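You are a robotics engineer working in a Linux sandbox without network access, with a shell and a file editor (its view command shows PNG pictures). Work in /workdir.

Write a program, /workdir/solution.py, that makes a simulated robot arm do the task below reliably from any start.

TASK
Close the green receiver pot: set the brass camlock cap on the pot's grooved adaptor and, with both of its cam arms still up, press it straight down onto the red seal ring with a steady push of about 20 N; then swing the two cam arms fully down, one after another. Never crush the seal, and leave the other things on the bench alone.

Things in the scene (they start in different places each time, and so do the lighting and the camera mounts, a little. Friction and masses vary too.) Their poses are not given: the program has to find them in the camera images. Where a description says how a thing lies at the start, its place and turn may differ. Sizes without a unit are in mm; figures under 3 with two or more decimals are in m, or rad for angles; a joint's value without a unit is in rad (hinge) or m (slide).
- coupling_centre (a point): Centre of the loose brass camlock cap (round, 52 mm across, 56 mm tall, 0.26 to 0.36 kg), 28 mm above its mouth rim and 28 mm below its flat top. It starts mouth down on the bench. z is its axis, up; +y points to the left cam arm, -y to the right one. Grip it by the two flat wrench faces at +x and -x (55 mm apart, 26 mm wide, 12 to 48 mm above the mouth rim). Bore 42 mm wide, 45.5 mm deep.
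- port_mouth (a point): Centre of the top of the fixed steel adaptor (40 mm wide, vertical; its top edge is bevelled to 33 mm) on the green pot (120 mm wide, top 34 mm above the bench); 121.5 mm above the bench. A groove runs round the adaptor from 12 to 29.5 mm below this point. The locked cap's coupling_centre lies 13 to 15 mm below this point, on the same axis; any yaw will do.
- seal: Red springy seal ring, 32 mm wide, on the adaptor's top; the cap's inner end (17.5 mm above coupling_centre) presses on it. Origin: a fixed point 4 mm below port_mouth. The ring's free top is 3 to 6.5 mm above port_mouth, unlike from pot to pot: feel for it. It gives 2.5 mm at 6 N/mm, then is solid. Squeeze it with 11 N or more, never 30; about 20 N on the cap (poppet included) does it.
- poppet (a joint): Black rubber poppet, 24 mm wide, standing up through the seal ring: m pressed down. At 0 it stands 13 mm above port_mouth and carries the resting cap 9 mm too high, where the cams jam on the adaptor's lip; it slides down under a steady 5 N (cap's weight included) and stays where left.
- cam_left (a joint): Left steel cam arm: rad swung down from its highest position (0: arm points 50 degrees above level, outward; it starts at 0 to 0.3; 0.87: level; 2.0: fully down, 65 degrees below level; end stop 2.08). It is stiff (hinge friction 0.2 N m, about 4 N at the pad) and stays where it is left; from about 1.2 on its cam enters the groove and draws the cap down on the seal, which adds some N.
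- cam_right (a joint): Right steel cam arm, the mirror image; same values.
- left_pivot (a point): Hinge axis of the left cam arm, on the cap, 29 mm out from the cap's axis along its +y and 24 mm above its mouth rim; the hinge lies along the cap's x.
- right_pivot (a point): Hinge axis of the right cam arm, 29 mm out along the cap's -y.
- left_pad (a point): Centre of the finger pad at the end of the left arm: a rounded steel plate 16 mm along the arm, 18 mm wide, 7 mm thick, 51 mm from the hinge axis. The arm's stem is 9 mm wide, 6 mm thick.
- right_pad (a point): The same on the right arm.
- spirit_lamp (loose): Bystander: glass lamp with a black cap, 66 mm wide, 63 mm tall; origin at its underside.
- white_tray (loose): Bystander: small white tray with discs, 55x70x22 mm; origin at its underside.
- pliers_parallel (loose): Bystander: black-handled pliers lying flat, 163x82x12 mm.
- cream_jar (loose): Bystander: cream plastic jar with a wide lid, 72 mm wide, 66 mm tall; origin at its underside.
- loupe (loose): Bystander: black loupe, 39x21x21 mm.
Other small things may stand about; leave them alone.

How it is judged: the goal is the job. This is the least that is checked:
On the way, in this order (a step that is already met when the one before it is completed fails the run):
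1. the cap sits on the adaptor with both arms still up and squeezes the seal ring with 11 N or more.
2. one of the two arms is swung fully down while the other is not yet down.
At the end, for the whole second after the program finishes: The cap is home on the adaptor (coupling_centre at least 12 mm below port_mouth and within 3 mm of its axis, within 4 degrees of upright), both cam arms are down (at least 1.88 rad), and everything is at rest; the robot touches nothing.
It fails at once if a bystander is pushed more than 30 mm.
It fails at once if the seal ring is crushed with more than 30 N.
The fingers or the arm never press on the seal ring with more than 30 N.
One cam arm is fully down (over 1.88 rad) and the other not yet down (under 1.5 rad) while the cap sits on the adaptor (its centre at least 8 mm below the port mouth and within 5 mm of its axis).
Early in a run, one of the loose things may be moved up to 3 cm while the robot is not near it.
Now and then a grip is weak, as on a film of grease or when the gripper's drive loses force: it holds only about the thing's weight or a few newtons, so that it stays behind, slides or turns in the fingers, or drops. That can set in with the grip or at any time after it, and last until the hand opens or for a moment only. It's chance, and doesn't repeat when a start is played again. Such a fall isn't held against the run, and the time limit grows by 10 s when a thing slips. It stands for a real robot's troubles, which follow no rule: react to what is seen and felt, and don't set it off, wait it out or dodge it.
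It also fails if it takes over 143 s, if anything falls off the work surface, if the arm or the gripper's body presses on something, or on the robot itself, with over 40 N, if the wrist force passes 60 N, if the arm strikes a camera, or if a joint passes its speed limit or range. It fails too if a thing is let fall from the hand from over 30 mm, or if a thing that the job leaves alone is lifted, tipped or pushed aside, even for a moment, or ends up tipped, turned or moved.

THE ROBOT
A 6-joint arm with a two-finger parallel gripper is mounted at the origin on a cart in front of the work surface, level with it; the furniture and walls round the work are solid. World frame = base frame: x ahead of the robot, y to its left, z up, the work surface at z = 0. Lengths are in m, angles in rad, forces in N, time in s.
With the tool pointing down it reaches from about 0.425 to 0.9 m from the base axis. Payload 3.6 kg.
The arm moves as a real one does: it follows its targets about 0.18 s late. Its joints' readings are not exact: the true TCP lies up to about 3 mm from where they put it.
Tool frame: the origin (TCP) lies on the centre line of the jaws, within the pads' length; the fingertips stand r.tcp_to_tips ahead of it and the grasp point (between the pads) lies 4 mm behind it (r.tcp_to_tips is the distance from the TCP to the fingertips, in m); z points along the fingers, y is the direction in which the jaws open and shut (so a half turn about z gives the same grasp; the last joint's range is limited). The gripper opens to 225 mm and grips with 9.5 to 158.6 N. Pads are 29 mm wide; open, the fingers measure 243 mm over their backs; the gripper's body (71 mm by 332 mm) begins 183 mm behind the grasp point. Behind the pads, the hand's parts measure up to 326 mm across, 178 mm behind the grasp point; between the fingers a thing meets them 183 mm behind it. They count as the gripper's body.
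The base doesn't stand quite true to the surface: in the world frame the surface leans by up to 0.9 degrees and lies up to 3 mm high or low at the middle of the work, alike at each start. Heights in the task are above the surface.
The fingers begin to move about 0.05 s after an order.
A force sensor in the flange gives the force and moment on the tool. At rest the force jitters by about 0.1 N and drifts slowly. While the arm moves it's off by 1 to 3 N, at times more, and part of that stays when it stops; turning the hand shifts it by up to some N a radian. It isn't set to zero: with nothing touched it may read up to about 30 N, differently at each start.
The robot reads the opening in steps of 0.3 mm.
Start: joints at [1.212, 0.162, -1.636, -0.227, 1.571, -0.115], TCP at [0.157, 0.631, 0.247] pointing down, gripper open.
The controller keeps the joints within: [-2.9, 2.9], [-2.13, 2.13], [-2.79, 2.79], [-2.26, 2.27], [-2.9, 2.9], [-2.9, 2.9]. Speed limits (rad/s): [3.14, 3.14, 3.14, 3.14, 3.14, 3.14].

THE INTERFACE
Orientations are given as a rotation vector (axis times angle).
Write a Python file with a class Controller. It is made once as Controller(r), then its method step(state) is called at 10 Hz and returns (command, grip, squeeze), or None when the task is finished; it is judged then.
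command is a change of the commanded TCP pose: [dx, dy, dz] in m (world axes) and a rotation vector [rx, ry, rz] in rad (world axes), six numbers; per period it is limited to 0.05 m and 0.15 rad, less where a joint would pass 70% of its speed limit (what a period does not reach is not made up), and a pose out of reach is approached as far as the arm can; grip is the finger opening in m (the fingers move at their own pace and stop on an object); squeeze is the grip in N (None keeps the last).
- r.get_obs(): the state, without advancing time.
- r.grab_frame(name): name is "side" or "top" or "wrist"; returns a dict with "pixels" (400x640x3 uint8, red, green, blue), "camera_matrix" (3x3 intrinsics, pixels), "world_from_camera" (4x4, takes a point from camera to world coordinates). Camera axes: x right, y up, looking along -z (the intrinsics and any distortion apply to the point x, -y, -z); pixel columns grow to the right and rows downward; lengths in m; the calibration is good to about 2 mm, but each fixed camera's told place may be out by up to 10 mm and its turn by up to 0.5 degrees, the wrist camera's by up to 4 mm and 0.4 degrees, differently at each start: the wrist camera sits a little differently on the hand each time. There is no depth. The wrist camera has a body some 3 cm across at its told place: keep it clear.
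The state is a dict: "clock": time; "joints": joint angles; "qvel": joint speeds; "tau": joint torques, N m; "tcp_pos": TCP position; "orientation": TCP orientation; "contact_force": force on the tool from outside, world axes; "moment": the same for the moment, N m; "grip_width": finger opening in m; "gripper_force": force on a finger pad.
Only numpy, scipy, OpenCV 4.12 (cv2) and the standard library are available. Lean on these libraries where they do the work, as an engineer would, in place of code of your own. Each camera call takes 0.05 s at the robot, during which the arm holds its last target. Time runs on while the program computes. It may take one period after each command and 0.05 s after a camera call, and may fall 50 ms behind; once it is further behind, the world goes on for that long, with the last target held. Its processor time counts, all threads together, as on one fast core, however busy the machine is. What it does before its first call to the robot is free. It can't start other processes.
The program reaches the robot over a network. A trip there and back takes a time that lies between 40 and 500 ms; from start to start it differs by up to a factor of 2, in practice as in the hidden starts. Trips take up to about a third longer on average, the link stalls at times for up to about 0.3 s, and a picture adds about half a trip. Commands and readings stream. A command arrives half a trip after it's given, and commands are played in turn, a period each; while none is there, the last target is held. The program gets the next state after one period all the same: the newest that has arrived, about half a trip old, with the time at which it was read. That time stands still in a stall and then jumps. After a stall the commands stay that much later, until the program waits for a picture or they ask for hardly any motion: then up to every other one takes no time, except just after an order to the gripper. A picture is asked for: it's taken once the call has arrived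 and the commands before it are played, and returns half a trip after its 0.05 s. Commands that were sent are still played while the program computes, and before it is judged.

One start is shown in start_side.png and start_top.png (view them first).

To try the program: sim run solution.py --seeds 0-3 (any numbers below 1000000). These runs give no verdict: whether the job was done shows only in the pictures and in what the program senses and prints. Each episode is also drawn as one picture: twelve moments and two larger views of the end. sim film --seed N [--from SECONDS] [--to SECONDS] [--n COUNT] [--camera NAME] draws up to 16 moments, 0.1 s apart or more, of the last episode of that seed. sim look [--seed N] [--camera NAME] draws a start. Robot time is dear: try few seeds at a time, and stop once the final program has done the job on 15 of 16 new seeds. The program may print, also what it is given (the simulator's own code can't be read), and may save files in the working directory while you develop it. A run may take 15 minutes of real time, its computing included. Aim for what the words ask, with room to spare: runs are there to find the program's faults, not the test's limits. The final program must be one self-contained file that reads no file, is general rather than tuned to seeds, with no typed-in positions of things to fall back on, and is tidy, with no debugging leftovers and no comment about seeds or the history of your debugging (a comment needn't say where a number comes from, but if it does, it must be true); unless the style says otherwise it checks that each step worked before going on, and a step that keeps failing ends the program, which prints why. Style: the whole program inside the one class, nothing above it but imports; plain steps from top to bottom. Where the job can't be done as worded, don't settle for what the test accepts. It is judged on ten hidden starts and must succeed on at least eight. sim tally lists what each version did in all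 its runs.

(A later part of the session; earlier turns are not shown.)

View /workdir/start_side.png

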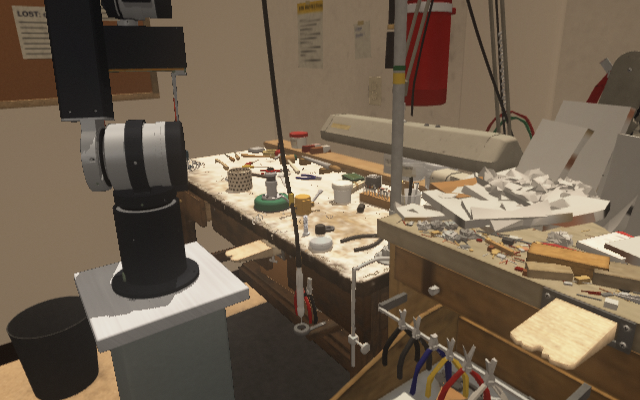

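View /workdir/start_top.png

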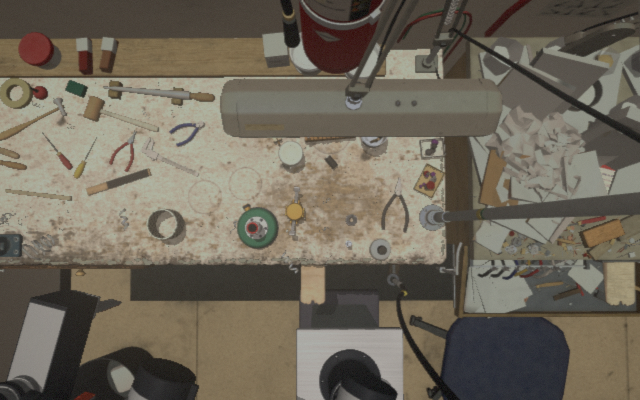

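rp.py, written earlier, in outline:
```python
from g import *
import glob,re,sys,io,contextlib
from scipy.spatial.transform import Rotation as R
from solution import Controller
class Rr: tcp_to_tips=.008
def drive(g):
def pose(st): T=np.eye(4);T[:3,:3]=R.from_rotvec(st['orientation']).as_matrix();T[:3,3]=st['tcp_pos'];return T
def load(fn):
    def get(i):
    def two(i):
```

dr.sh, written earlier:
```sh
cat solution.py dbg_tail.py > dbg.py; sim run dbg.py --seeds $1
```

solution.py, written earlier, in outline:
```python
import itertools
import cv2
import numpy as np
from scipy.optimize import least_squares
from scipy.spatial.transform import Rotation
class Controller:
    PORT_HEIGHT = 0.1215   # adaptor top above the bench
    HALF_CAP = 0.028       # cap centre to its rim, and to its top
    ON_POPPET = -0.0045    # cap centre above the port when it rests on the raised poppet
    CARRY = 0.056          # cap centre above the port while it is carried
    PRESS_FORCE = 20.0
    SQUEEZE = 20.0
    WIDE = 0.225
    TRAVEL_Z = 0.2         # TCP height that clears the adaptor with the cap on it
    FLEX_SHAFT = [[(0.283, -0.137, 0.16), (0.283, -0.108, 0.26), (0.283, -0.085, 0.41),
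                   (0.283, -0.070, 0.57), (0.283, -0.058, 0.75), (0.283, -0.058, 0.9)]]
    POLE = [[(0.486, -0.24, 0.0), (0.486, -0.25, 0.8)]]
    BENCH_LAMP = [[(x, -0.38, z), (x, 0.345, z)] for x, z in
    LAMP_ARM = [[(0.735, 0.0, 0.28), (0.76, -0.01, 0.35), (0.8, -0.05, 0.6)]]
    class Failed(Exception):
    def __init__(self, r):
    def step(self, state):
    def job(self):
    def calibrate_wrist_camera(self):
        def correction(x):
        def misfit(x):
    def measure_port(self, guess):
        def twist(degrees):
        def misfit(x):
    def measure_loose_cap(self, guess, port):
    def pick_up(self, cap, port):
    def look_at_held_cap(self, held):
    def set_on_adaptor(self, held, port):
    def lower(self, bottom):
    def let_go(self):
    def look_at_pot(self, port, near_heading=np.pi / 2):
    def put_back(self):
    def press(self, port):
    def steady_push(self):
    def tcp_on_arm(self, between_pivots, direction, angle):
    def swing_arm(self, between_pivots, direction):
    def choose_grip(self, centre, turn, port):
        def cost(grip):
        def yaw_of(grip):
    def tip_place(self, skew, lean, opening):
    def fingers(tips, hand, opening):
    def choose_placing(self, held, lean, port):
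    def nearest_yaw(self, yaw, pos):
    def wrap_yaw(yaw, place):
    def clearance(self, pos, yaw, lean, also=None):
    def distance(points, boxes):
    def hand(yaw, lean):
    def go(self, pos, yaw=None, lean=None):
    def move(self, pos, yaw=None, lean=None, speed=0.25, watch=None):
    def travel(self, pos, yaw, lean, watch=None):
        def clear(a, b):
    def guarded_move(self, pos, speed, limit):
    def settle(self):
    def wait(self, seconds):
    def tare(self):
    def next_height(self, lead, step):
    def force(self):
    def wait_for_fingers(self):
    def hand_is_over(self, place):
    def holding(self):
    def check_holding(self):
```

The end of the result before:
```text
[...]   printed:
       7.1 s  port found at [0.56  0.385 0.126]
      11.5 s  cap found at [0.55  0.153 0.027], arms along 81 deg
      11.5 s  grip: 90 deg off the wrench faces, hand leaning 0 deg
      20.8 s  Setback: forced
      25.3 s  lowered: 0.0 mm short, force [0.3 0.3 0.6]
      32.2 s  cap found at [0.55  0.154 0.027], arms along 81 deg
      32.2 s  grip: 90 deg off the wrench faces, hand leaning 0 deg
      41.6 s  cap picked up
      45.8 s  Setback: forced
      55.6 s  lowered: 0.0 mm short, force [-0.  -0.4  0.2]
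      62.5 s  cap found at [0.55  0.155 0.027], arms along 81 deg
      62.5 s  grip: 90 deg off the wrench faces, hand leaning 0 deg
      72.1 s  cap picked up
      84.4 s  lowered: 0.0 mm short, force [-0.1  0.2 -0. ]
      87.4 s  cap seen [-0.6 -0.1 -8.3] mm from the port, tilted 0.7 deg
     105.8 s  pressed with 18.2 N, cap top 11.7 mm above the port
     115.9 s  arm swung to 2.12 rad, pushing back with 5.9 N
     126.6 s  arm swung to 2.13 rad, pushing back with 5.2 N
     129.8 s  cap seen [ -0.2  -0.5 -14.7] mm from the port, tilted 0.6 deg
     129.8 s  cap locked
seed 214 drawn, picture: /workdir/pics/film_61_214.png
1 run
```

```bash
cd /workdir && python3 -m pyflakes solution.py; awk 'length>120{print "LONG "FNR}' solution.py; md5sum solution.py; sim run solution.py --seeds 300-303 > g1.txt 2>&1; cut -c1-140 g1.txt | grep -v 'found at\|printed\|drawn'
```

```text
c05c71de7e0f1b653cd60334ee335419  solution.py
seed 300: ran (126.68 s, 0.55 s of it while the program computed)
  peaks (forces smoothed over 0.04 s; joint_speed as a share of its limit): {'wrist_N': 36.16, 'joint_speed': 0.45}
      13.7 s  grip: 10 deg off the wrench faces, hand leaning 35 deg
      26.1 s  Setback: the grip on the cap is not firm
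      42.3 s  grip: 5 deg off the wrench faces, hand leaning 25 deg
      54.7 s  cap picked up
      76.8 s  cap seen [ -0.7   0.1 -10.7] mm from the port, tilted 1.0 deg
      97.2 s  pressed with 18.6 N, cap top 11.2 mm above the port
     108.0 s  arm swung to 2.12 rad, pushing back with 6.0 N
     120.7 s  arm swung to 2.12 rad, pushing back with 8.3 N
     124.1 s  cap seen [ -0.4   0.4 -18.2] mm from the port, tilted 1.0 deg
     124.1 s  cap locked
seed 301: ran (84.13 s, 0.34 s of it while the program computed)
  peaks (forces smoothed over 0.04 s; joint_speed as a share of its limit): {'wrist_N': 21.64, 'joint_speed': 0.42}
      12.6 s  grip: 0 deg off the wrench faces, hand leaning 15 deg
      23.3 s  cap picked up
      41.8 s  cap seen [ -0.8   0.4 -10.8] mm from the port, tilted 0.9 deg
      57.5 s  pressed with 18.4 N, cap top 10.9 mm above the port
      67.8 s  arm swung to 2.13 rad, pushing back with 5.3 N
      78.7 s  arm swung to 2.10 rad, pushing back with 8.7 N
      82.0 s  cap seen [ -0.4   0.4 -18.1] mm from the port, tilted 1.0 deg
      82.0 s  cap locked
seed 302: ran (83.28 s, 0.38 s of it while the program computed)
  peaks (forces smoothed over 0.04 s; joint_speed as a share of its limit): {'wrist_N': 20.65, 'joint_speed': 0.37}
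      11.7 s  grip: 0 deg off the wrench faces, hand leaning 0 deg
      21.8 s  cap picked up
      40.7 s  cap seen [ -0.9  -0.2 -15.6] mm from the port, tilted 1.5 deg
      56.7 s  pressed with 17.9 N, cap top 10.4 mm above the port
      66.9 s  arm swung to 2.13 rad, pushing back with 5.6 N
      77.8 s  arm swung to 2.12 rad, pushing back with 9.2 N
      81.1 s  cap seen [ -0.8   0.2 -21. ] mm from the port, tilted 0.9 deg
      81.1 s  cap locked
seed 303: ran (83.92 s, 0.42 s of it while the program computed)
  peaks (forces smoothed over 0.04 s; joint_speed as a share of its limit): {'wrist_N': 21.95, 'joint_speed': 0.18}
      11.9 s  grip: 90 deg off the wrench faces, hand leaning 0 deg
      22.4 s  cap picked up
      38.4 s  cap seen [ -0.5   0.2 -10. ] mm from the port, tilted 0.8 deg
      57.4 s  pressed with 18.8 N, cap top 10.7 mm above the port
      67.8 s  arm swung to 2.12 rad, pushing back with 5.5 N
      78.7 s  arm swung to 2.11 rad, pushing back with 8.0 N
      81.8 s  cap seen [  0.    0.4 -15.9] mm from the port, tilted 0.9 deg
      81.8 s  cap locked
4 run
```

```bash
cd /workdir && grep 'found at' g1.txt | head -3; sim film --seed 300 --from 22.5 --to 34.5 --n 16 --camera wrist
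```

```text
       8.0 s  port found at [0.515 0.402 0.128]
      13.7 s  cap found at [0.535 0.05  0.028], arms along 94 deg
      42.3 s  cap found at [0.538 0.048 0.027], arms along 104 deg
picture: /workdir/pics/part_7_300.png
```

View /workdir/pics/part_7_300.png

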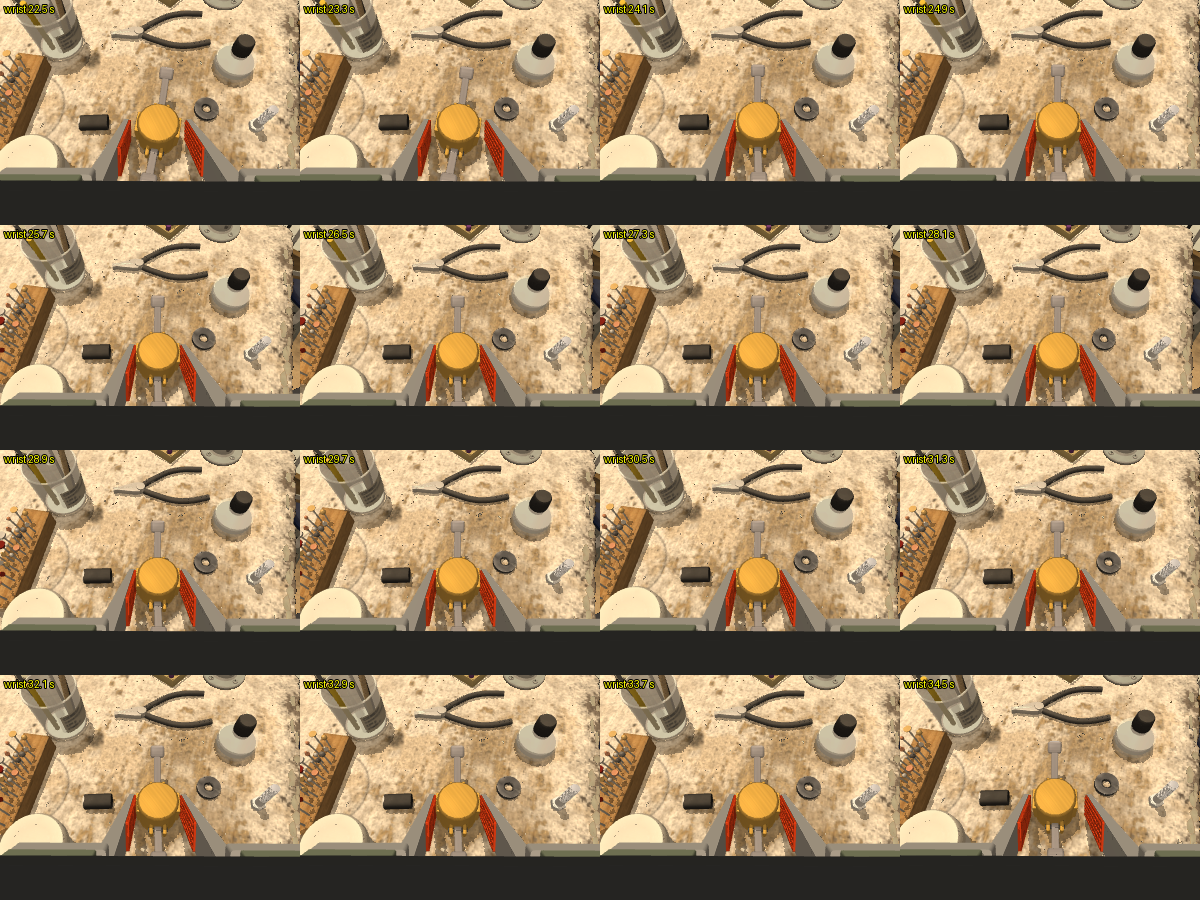

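```bash
cd /workdir && sim run solution.py --seeds 304-307 > g2.txt 2>&1; cut -c1-140 g2.txt | grep -v 'found at\|printed\|drawn'
```

```text
seed 304: ran (98.08 s, 0.44 s of it while the program computed)
  peaks (forces smoothed over 0.04 s; joint_speed as a share of its limit): {'wrist_N': 21.87, 'joint_speed': 0.43}
      14.1 s  grip: -5 deg off the wrench faces, hand leaning 20 deg
      26.9 s  cap picked up
      49.3 s  cap seen [ 0.2 -0.1 -6.8] mm from the port, tilted 1.4 deg
      70.1 s  pressed with 18.5 N, cap top 11.2 mm above the port
      81.0 s  arm swung to 2.13 rad, pushing back with 4.4 N
      92.2 s  arm swung to 2.11 rad, pushing back with 6.2 N
      95.6 s  cap seen [ -0.2   0.3 -16.5] mm from the port, tilted 0.5 deg
      95.6 s  cap locked
seed 305: ran (113.99 s, 0.68 s of it while the program computed)
  peaks (forces smoothed over 0.04 s; joint_speed as a share of its limit): {'wrist_N': 21.83, 'joint_speed': 0.42}
      13.6 s  grip: 0 deg off the wrench faces, hand leaning 0 deg
      24.4 s  Setback: the grip on the cap is not firm
      36.8 s  grip: 0 deg off the wrench faces, hand leaning 0 deg
      47.7 s  cap picked up
      66.9 s  cap seen [-0.6  0.4 -9.5] mm from the port, tilted 1.0 deg
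      86.8 s  pressed with 18.7 N, cap top 11.1 mm above the port
      97.5 s  arm swung to 2.13 rad, pushing back with 5.7 N
     108.5 s  arm swung to 2.12 rad, pushing back with 6.8 N
     111.7 s  cap seen [ -0.    0.2 -16.4] mm from the port, tilted 1.1 deg
     111.7 s  cap locked
seed 306: ran (98.06 s, 0.51 s of it while the program computed)
  peaks (forces smoothed over 0.04 s; joint_speed as a share of its limit): {'wrist_N': 20.7, 'joint_speed': 0.47}
      14.5 s  grip: 5 deg off the wrench faces, hand leaning 35 deg
      27.1 s  cap picked up
      48.6 s  cap seen [ -0.7   0.  -11. ] mm from the port, tilted 0.9 deg
      69.9 s  pressed with 18.0 N, cap top 11.4 mm above the port
      80.9 s  arm swung to 2.12 rad, pushing back with 5.2 N
      92.2 s  arm swung to 2.12 rad, pushing back with 9.5 N
      95.6 s  cap seen [  0.    0.4 -16.2] mm from the port, tilted 0.7 deg
      95.6 s  cap locked
seed 307: ran (97.5 s, 0.4 s of it while the program computed)
  peaks (forces smoothed over 0.04 s; joint_speed as a share of its limit): {'wrist_N': 23.46, 'joint_speed': 0.38}
      14.8 s  grip: 0 deg off the wrench faces, hand leaning 0 deg
      26.8 s  cap picked up
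      48.6 s  cap seen [ 1.  -0.2 -7.5] mm from the port, tilted 1.3 deg
      66.1 s  pressed with 20.0 N, cap top 12.1 mm above the port
      80.0 s  arm swung to 2.13 rad, pushing back with 5.0 N
      91.6 s  arm swung to 2.13 rad, pushing back with 7.5 N
      95.0 s  cap seen [ -0.1  -0.1 -15.3] mm from the port, tilted 1.0 deg
      95.0 s  cap locked
4 run
```

```bash
cd /workdir && sim film --seed 305 --from 22.4 --to 25.4 --n 8 --camera wrist; sim run solution.py --seeds 308-311 > g3.txt 2>&1; cut -c1-140 g3.txt | grep -v 'found at\|printed\|drawn'
```

```text
picture: /workdir/pics/part_8_305.png
seed 308: ran (94.96 s, 0.41 s of it while the program computed)
  peaks (forces smoothed over 0.04 s; joint_speed as a share of its limit): {'wrist_N': 21.98, 'joint_speed': 0.37}
      14.4 s  grip: 0 deg off the wrench faces, hand leaning 0 deg
      25.5 s  cap picked up
      46.6 s  cap seen [ 1.4 -0.1 -9. ] mm from the port, tilted 0.5 deg
      64.0 s  pressed with 18.5 N, cap top 11.4 mm above the port
      76.0 s  arm swung to 2.12 rad, pushing back with 5.9 N
      88.9 s  arm swung to 2.13 rad, pushing back with 7.1 N
      92.5 s  cap seen [  0.9  -1.  -15.9] mm from the port, tilted 0.6 deg
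      92.5 s  cap locked
seed 309: ran (99.36 s, 0.5 s of it while the program computed)
  peaks (forces smoothed over 0.04 s; joint_speed as a share of its limit): {'wrist_N': 21.75, 'joint_speed': 0.45}
      14.3 s  grip: 0 deg off the wrench faces, hand leaning 25 deg
      26.8 s  cap picked up
      49.6 s  cap seen [  1.4   0.5 -13.1] mm from the port, tilted 1.2 deg
      67.1 s  pressed with 18.3 N, cap top 11.5 mm above the port
      80.9 s  arm swung to 2.13 rad, pushing back with 5.7 N
      93.5 s  arm swung to 2.12 rad, pushing back with 8.5 N
      96.8 s  cap seen [ -0.6   0.4 -18.7] mm from the port, tilted 1.3 deg
      96.8 s  cap locked
seed 310: ran (95.51 s, 0.38 s of it while the program computed)
  peaks (forces smoothed over 0.04 s; joint_speed as a share of its limit): {'wrist_N': 20.42, 'joint_speed': 0.37}
      14.7 s  grip: 0 deg off the wrench faces, hand leaning 0 deg
      25.7 s  cap picked up
      46.8 s  cap seen [  1.5  -0.1 -11.3] mm from the port, tilted 1.0 deg
      64.5 s  pressed with 17.6 N, cap top 11.4 mm above the port
      76.4 s  arm swung to 2.12 rad, pushing back with 5.4 N
      89.5 s  arm swung to 2.13 rad, pushing back with 11.7 N
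      93.0 s  cap seen [  1.4  -0.  -18.4] mm from the port, tilted 1.0 deg
      93.0 s  cap locked
seed 311: ran (124.92 s, 0.66 s of it while the program computed)
  peaks (forces smoothed over 0.04 s; joint_speed as a share of its limit): {'wrist_N': 23.68, 'joint_speed': 0.42}
      14.8 s  grip: 0 deg off the wrench faces, hand leaning -10 deg
      27.2 s  Setback: the grip on the cap is not firm
      46.9 s  grip: 0 deg off the wrench faces, hand leaning -10 deg
      58.9 s  cap picked up
      79.6 s  cap seen [-0.1  0.2 -6.3] mm from the port, tilted 1.5 deg
      97.1 s  pressed with 20.1 N, cap top 11.6 mm above the port
     107.7 s  arm swung to 2.12 rad, pushing back with 4.6 N
     119.0 s  arm swung to 2.11 rad, pushing back with 7.7 N
     122.5 s  cap seen [  0.6  -0.2 -12.6] mm from the port, tilted 1.7 deg
     122.5 s  cap locked
4 run
```

View /workdir/pics/part_8_305.png

```bash
cd /workdir && sim film --seed 311 --from 25 --to 28 --n 8 --camera wrist; sim run solution.py --seeds 312-315 > g4.txt 2>&1; cut -c1-140 g4.txt | grep -v 'found at\|printed\|drawn'
```

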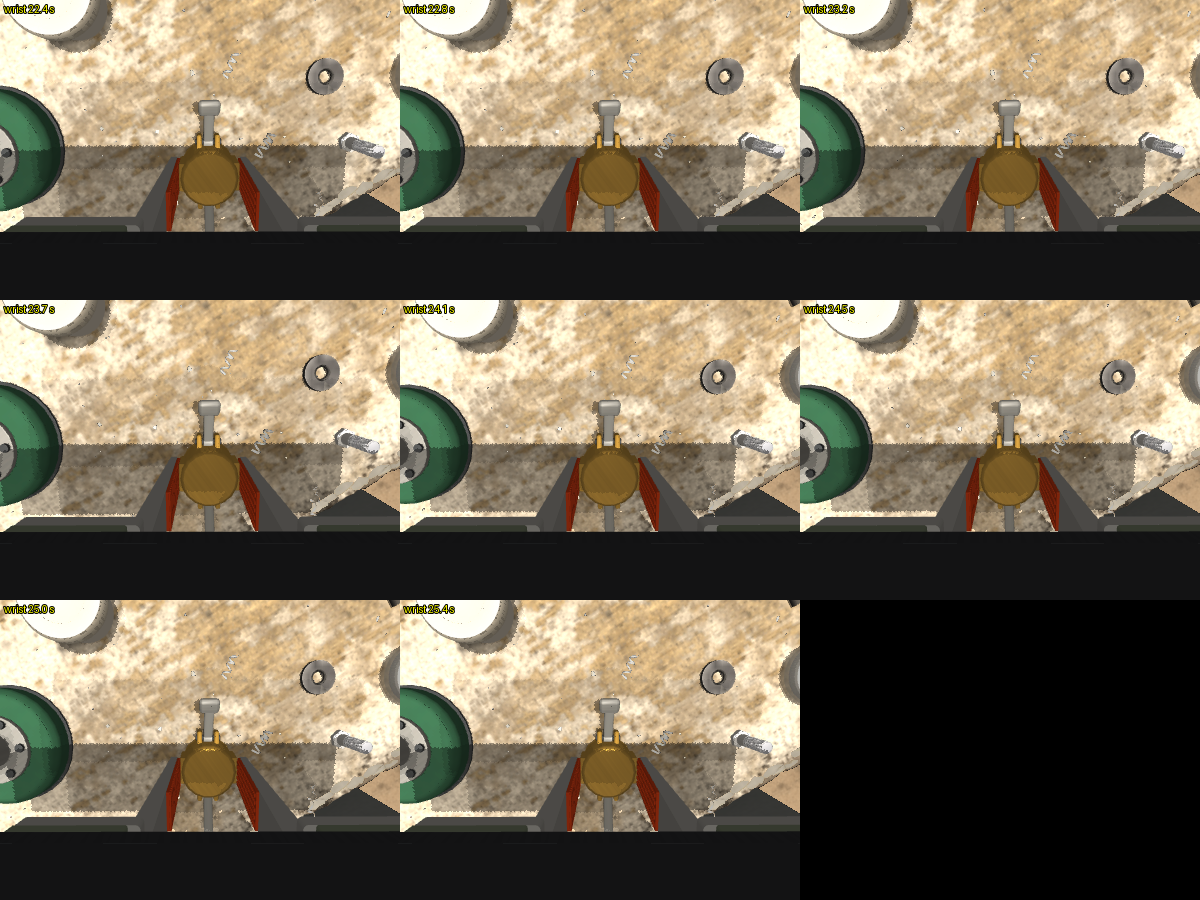

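```text
picture: /workdir/pics/part_9_311.png
seed 312: ran (85.28 s, 0.48 s of it while the program computed)
  peaks (forces smoothed over 0.04 s; joint_speed as a share of its limit): {'wrist_N': 22.25, 'joint_speed': 0.36}
      11.4 s  grip: 0 deg off the wrench faces, hand leaning -5 deg
      22.3 s  cap picked up
      40.2 s  cap seen [-0.3  0.3 -9.1] mm from the port, tilted 1.4 deg
      58.7 s  pressed with 18.9 N, cap top 12.0 mm above the port
      69.1 s  arm swung to 2.13 rad, pushing back with 5.8 N
      80.0 s  arm swung to 2.11 rad, pushing back with 6.6 N
      83.2 s  cap seen [ -0.1   0.4 -16.2] mm from the port, tilted 1.0 deg
      83.2 s  cap locked
seed 313: ran (163.78 s, 1.82 s of it while the program computed)
  peaks (forces smoothed over 0.04 s; joint_speed as a share of its limit): {'wrist_N': 16.92, 'joint_speed': 0.39}
      11.7 s  grip: 0 deg off the wrench faces, hand leaning -10 deg
      21.5 s  Setback: the grip on the cap is not firm
      37.8 s  grip: 0 deg off the wrench faces, hand leaning -10 deg
      47.9 s  cap picked up
      52.7 s  righting the cap by 8 deg
      61.0 s  Setback: the cap has stuck on the way down
      69.1 s  Setback: the cap has stuck on the way down
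      70.3 s  Setback: the cap would not go onto the adaptor
      89.5 s  grip: 0 deg off the wrench faces, hand leaning -10 deg
      99.6 s  cap picked up
     104.6 s  righting the cap by 8 deg
     112.0 s  Setback: the cap has stuck on the way down
     119.9 s  Setback: the cap has stuck on the way down
     121.2 s  Setback: the cap would not go onto the adaptor
     140.3 s  grip: 0 deg off the wrench faces, hand leaning -10 deg
     150.3 s  Setback: the grip on the cap is not firm
    Stopped: could not get the cap onto the adaptor
seed 314: ran (93.73 s, 0.44 s of it while the program computed)
  peaks (forces smoothed over 0.04 s; joint_speed as a share of its limit): {'wrist_N': 20.61, 'joint_speed': 0.43}
      13.6 s  grip: 0 deg off the wrench faces, hand leaning 0 deg
      24.9 s  cap picked up
      46.0 s  cap seen [-0.3  1.3 -8.6] mm from the port, tilted 0.5 deg
      66.1 s  pressed with 17.6 N, cap top 11.8 mm above the port
      76.6 s  arm swung to 2.13 rad, pushing back with 5.6 N
      87.9 s  arm swung to 2.12 rad, pushing back with 8.3 N
      91.3 s  cap seen [  0.2   0.5 -16.1] mm from the port, tilted 1.1 deg
      91.3 s  cap locked
seed 315: ran (112.16 s, 0.69 s of it while the program computed)
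  peaks (forces smoothed over 0.04 s; joint_speed as a share of its limit): {'wrist_N': 21.84, 'joint_speed': 0.19}
      14.3 s  grip: 90 deg off the wrench faces, hand leaning -5 deg
      26.7 s  Setback: the cap is not in the fingers
      35.1 s  grip: 90 deg off the wrench faces, hand leaning -5 deg
      47.1 s  cap picked up
      66.5 s  cap seen [ -1.2   0.1 -13.7] mm from the port, tilted 1.2 deg
      84.2 s  pressed with 18.2 N, cap top 10.9 mm above the port
      94.8 s  arm swung to 2.13 rad, pushing back with 5.4 N
     106.2 s  arm swung to 2.11 rad, pushing back with 7.9 N
     109.5 s  cap seen [ -0.7   0.3 -19.2] mm from the port, tilted 0.9 deg
     109.5 s  cap locked
4 run
```

```bash
cd /workdir && touch stop_early; bash dr.sh 313 | cut -c1-170 | grep -v '^ *File\|\^\^'; rm stop_early
```

View /workdir/pics/part_9_311.png

```text
seed 313: ran (91.21 s, 0.59 s of it while the program computed)
  peaks (forces smoothed over 0.04 s; joint_speed as a share of its limit): {'wrist_N': 21.2, 'joint_speed': 0.41}
  printed:
       6.5 s  port found at [0.514 0.436 0.126]
      11.8 s  cap at [0.4789 0.1027 0.0278], heading 37.1, tilt 0.0, axis [ 0. -0.] shift [  2.8 -25.9  -0.2]
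      11.8 s  cap found at [0.479 0.103 0.028], arms along 37 deg
      11.8 s  grip: 0 deg off the wrench faces, hand leaning -10 deg
      15.5 s  cap at [0.4789 0.1023 0.0278], heading 37.6, tilt 0.0, axis [ 0. -0.] shift [-0.  -0.3 -0. ]
      21.5 s  cap at [0.4797 0.1036 0.0503], heading 36.6, tilt 3.3, axis [3.3 0.1] shift [1.  1.  2.6]
      21.5 s  cap at [0.4787 0.1028 0.0476], heading 36.4, tilt 3.3, axis [3.3 0.1] shift [-0.   0.2  0. ]
      21.5 s  cap picked up
      26.6 s  cap at [0.5135 0.4375 0.1843], heading 89.3, tilt 4.7, axis [2.9 3.7] shift [-0.6  1.1  1.8]
      26.6 s  cap at [0.5135 0.4366 0.1825], heading 89.2, tilt 4.7, axis [2.9 3.7] shift [-0.6  0.2  0. ]
      40.1 s  cap at [0.5158 0.4363 0.1195], heading 90.9, tilt 1.2, axis [-0.8 -0.9] shift [ 1.9  0.1 -1.9]
      40.1 s  cap seen [ 1.9  0.1 -6.4] mm from the port, tilted 1.2 deg
      58.4 s  pressed with 18.3 N, cap top 12.0 mm above the port
      73.4 s  arm swung to 2.12 rad, pushing back with 5.8 N
      85.9 s  arm swung to 2.13 rad, pushing back with 8.8 N
      89.1 s  cap at [0.5136 0.4356 0.1091], heading 92.7, tilt 1.0, axis [-0.5 -0.9] shift [ -0.3  -0.6 -12.3]
      89.1 s  cap seen [ -0.3  -0.6 -16.8] mm from the port, tilted 1.0 deg
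      89.1 s  cap locked
    dump -3.740
seed 313 drawn, picture: /workdir/pics/film_78_313.png
1 run
```

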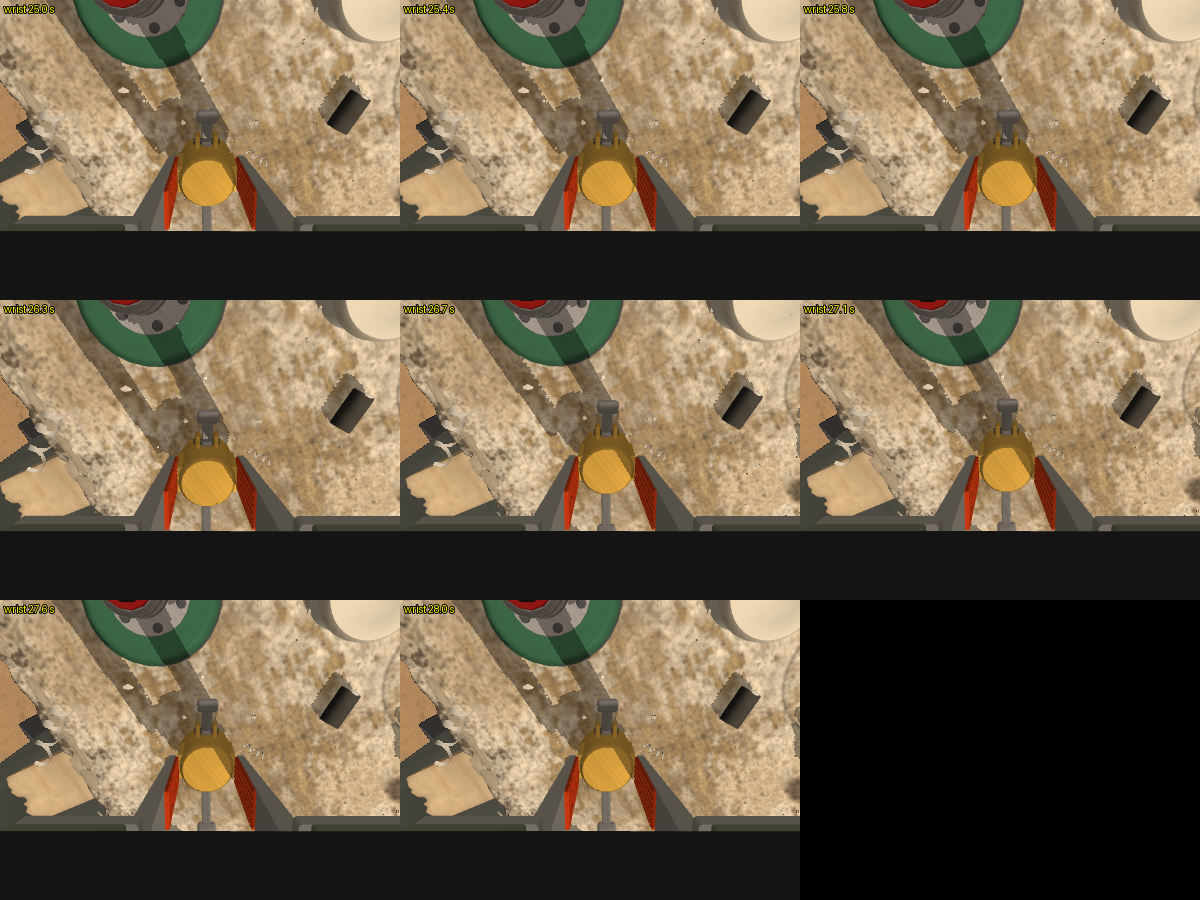

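```bash
cd /workdir && cat > t3.py <<'E'
from rp import *
import solution
def model(c,cen,turn):
    parts=[c.lathe((26,-28),(25.7,23),(23,28)),c.box((-27.3,27.3),(-12.5,12.5),(-16,19)),c.box((6,10.9),(-36,36),(-5,3)),c.box((-6,-10.9),(-36,36),(-5,3))]
    return [turn.apply(p)+cen for p in parts]
ims=[]
for fn in sys.argv[1:]:
    with contextlib.redirect_stdout(io.StringIO()):
        c,get,fr,said,port=load(fn);cen,turn=drive(c.measure_loose_cap(c.spot_cap(fr[1]),port))
    cen,turn=c.fit_cap([get(6)],cen,turn,(20,.01,.01));held=None
    for i in (7,8):
        if i>=len(fr) or fr[i]['st']['grip_width']>.063: continue
        f=get(i)
        if held is None: held=c.to_tool(cen+[0,0,.02],turn)
        e,tn=c.from_tool(held);P=c.cap_outline(f,e);S=5
        im=cv2.resize(f['pixels'][150:310,260:410,::-1],None,fx=S,fy=S,interpolation=cv2.INTER_LINEAR)
        out=[]
        for d,col in (((10,.01,.01),(0,255,0)),((10,10,2),(0,0,255))):
            a,b=c.fit_cap([f],e,tn,d);M=model(c,a,b);r=c.outline_error(f,M,P);r-=np.median(r)*(d[1]<1)
            out.append(f'tilt {c.tilt(b):.1f} shift {((a-e)*1000).round(1)} med {np.median(abs(r)):.2f} mean {np.minimum(abs(r),4).mean():.2f}')
            for p in M: cv2.polylines(im,[cv2.convexHull(((c.project(f,p)-[260,150]+.5)*S).astype(np.int32))],True,col,1)
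        for q in P: cv2.circle(im,((q-[260,150]+.5)*S).astype(int),1,(255,0,0),-1)
        print(fn,i,' | '.join(out));ims.append(im)
cv2.imwrite('m.png',np.hstack(ims[:2]))
E
python3 t3.py d/run_-3.740.pk d/run_-14*.pk d/run_-7*.pk d/run_[0-9]*.pk d/old2/*.pk d/old/run_0.826.pk d/old/run_5.339.pk d/old/run_-7.364.pk d/old/run_-17*.pk d/old/run_6.846.pk
```

View /workdir/m.png

```text
d/run_-3.740.pk 7 tilt 0.0 shift [0.1 0.3 0. ] med 0.60 mean 1.14 | tilt 1.8 shift [1.2 1.4 3.1] med 0.52 mean 1.06
d/run_-3.740.pk 8 tilt 0.0 shift [-0.2  0.8  0. ] med 0.55 mean 1.12 | tilt 8.0 shift [-0.7  0.8  3. ] med 0.56 mean 1.25
d/run_-14.732.pk 7 tilt 0.0 shift [ 0.  -0.1  0. ] med 0.42 mean 0.76 | tilt 1.2 shift [ 1.  -0.2  3.3] med 0.36 mean 0.69
d/run_-7.820.pk 7 tilt 0.0 shift [ 0.2 -0.5  0. ] med 0.41 mean 0.73 | tilt 1.6 shift [ 0.2 -0.6 -0.1] med 0.32 mean 0.70
d/run_-7.820.pk 8 tilt 0.0 shift [ 0.5 -0.6  0. ] med 0.53 mean 0.76 | tilt 2.2 shift [ 0.9 -0.4  1.1] med 0.33 mean 0.70
d/run_-7.897.pk 7 tilt 0.0 shift [ 0.1 -0.4  0. ] med 0.47 mean 0.76 | tilt 1.8 shift [ 0.5 -1.2  3.3] med 0.41 mean 0.70
d/run_-7.897.pk 8 tilt 0.1 shift [-0.1 -0.3  0. ] med 0.44 mean 0.77 | tilt 2.8 shift [-0.  -1.1  3. ] med 0.40 mean 0.70
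d/run_17.435.pk 7 tilt 0.0 shift [0.4 0.5 0. ] med 0.60 mean 1.22 | tilt 2.1 shift [-0.3  0.3 -2. ] med 0.57 mean 1.22
d/run_17.435.pk 8 tilt 0.0 shift [0.4 0.4 0. ] med 0.54 mean 0.71 | tilt 3.3 shift [-0.5  1.  -2.1] med 0.38 mean 0.59
d/run_2.193.pk 7 tilt 0.0 shift [-0.7  0.3  0. ] med 0.34 mean 0.66 | tilt 1.4 shift [-0.  -0.4 -3. ] med 0.31 mean 0.65
d/run_2.193.pk 8 tilt 0.1 shift [-0.7 -0.1  0. ] med 0.35 mean 0.62 | tilt 1.4 shift [ 0.6 -0.6 -4.4] med 0.29 mean 0.62
d/run_7.547.pk 7 tilt 0.0 shift [-0.2  0.4  0. ] med 0.34 mean 0.61 | tilt 1.2 shift [0.1 0.3 0.8] med 0.34 mean 0.59
d/run_7.547.pk 8 tilt 0.0 shift [-0.1  0.2  0. ] med 0.56 mean 0.98 | tilt 3.1 shift [0.6 0.3 4.3] med 0.53 mean 0.95
d/old2/run_-3.482.pk 7 tilt 0.0 shift [-0.7  0.2 -0. ] med 0.48 mean 1.09 | tilt 0.5 shift [-0.6  0.1 -0.3] med 0.47 mean 1.07
d/old2/run_-3.482.pk 8 tilt 0.0 shift [-0.5  0.5 -0. ] med 0.48 mean 1.10 | tilt 0.9 shift [-0.4  0.2 -0.5] med 0.44 mean 1.07
d/old2/run_-7.897.pk 7 tilt 0.0 shift [ 0.1 -0.3  0. ] med 0.46 mean 0.76 | tilt 1.8 shift [ 0.5 -1.   2.8] med 0.42 mean 0.69
d/old2/run_-7.897.pk 8 tilt 0.1 shift [-0.  -0.3  0. ] med 0.41 mean 0.77 | tilt 2.8 shift [ 0.  -1.   2.8] med 0.38 mean 0.69
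d/old2/run_5.980.pk 7 tilt 0.0 shift [-0.2 -0.4  0. ] med 0.42 mean 0.71 | tilt 0.5 shift [-0.1 -0.1  1. ] med 0.39 mean 0.70
d/old2/run_5.980.pk 8 tilt 0.0 shift [-0.1 -0.4  0. ] med 0.33 mean 0.63 | tilt 0.2 shift [-0.1 -0.2  0.6] med 0.32 mean 0.63
d/old2/run_7.547.pk 7 tilt 0.0 shift [-0.1  0.4  0. ] med 0.35 mean 0.57 | tilt 0.5 shift [-0.1  0.3  1.6] med 0.35 mean 0.55
d/old2/run_7.547.pk 8 tilt 0.0 shift [0.  0.3 0. ] med 0.48 mean 0.95 | tilt 5.5 shift [ 0.7 -1.3  4.2] med 0.45 mean 0.86
d/old/run_0.826.pk 7 tilt 0.0 shift [-0.2 -0.1  0. ] med 0.50 mean 0.82 | tilt 2.3 shift [ 0.1 -0.4 -2.5] med 0.41 mean 0.74
d/old/run_0.826.pk 8 tilt 0.0 shift [-0.3 -0.1  0. ] med 0.43 mean 0.75 | tilt 1.8 shift [-0.1 -0.2 -1.3] med 0.29 mean 0.69
d/old/run_5.339.pk 7 tilt 0.0 shift [-0.3  0.1 -0. ] med 0.38 mean 0.71 | tilt 0.3 shift [-0.5  0.5  1.5] med 0.36 mean 0.71
d/old/run_5.339.pk 8 tilt 0.0 shift [-0.   0.1 -0. ] med 0.38 mean 0.67 | tilt 1.4 shift [-0.   0.5  1.8] med 0.31 mean 0.63
d/old/run_-7.364.pk 7 tilt 0.0 shift [-0.2  0.1 -0. ] med 0.41 mean 0.66 | tilt 1.7 shift [-0.4  0.4 -2. ] med 0.40 mean 0.62
d/old/run_-7.364.pk 8 tilt 0.0 shift [ 0.5  0.3 -0. ] med 0.53 mean 0.73 | tilt 1.9 shift [-0.1  0.5 -1.5] med 0.39 mean 0.66
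d/old/run_-17.977.pk 7 tilt 0.0 shift [-0.  -0.1 -0. ] med 0.35 mean 0.67 | tilt 1.1 shift [ 0.2 -0.1  0.6] med 0.31 mean 0.61
d/old/run_-17.977.pk 8 tilt 0.0 shift [-0.1 -0.  -0. ] med 0.43 mean 0.76 | tilt 1.8 shift [-0.1 -0.2  1.1] med 0.37 mean 0.69
d/old/run_6.846.pk 7 tilt 0.0 shift [ 0. -0. -0.] med 0.35 mean 0.62 | tilt 1.7 shift [ 0.2 -0.2  2. ] med 0.33 mean 0.54
d/old/run_6.846.pk 8 tilt 0.0 shift [0.  0.2 0. ] med 0.39 mean 0.63 | tilt 1.6 shift [ 0.1 -0.   1.4] med 0.35 mean 0.56
```

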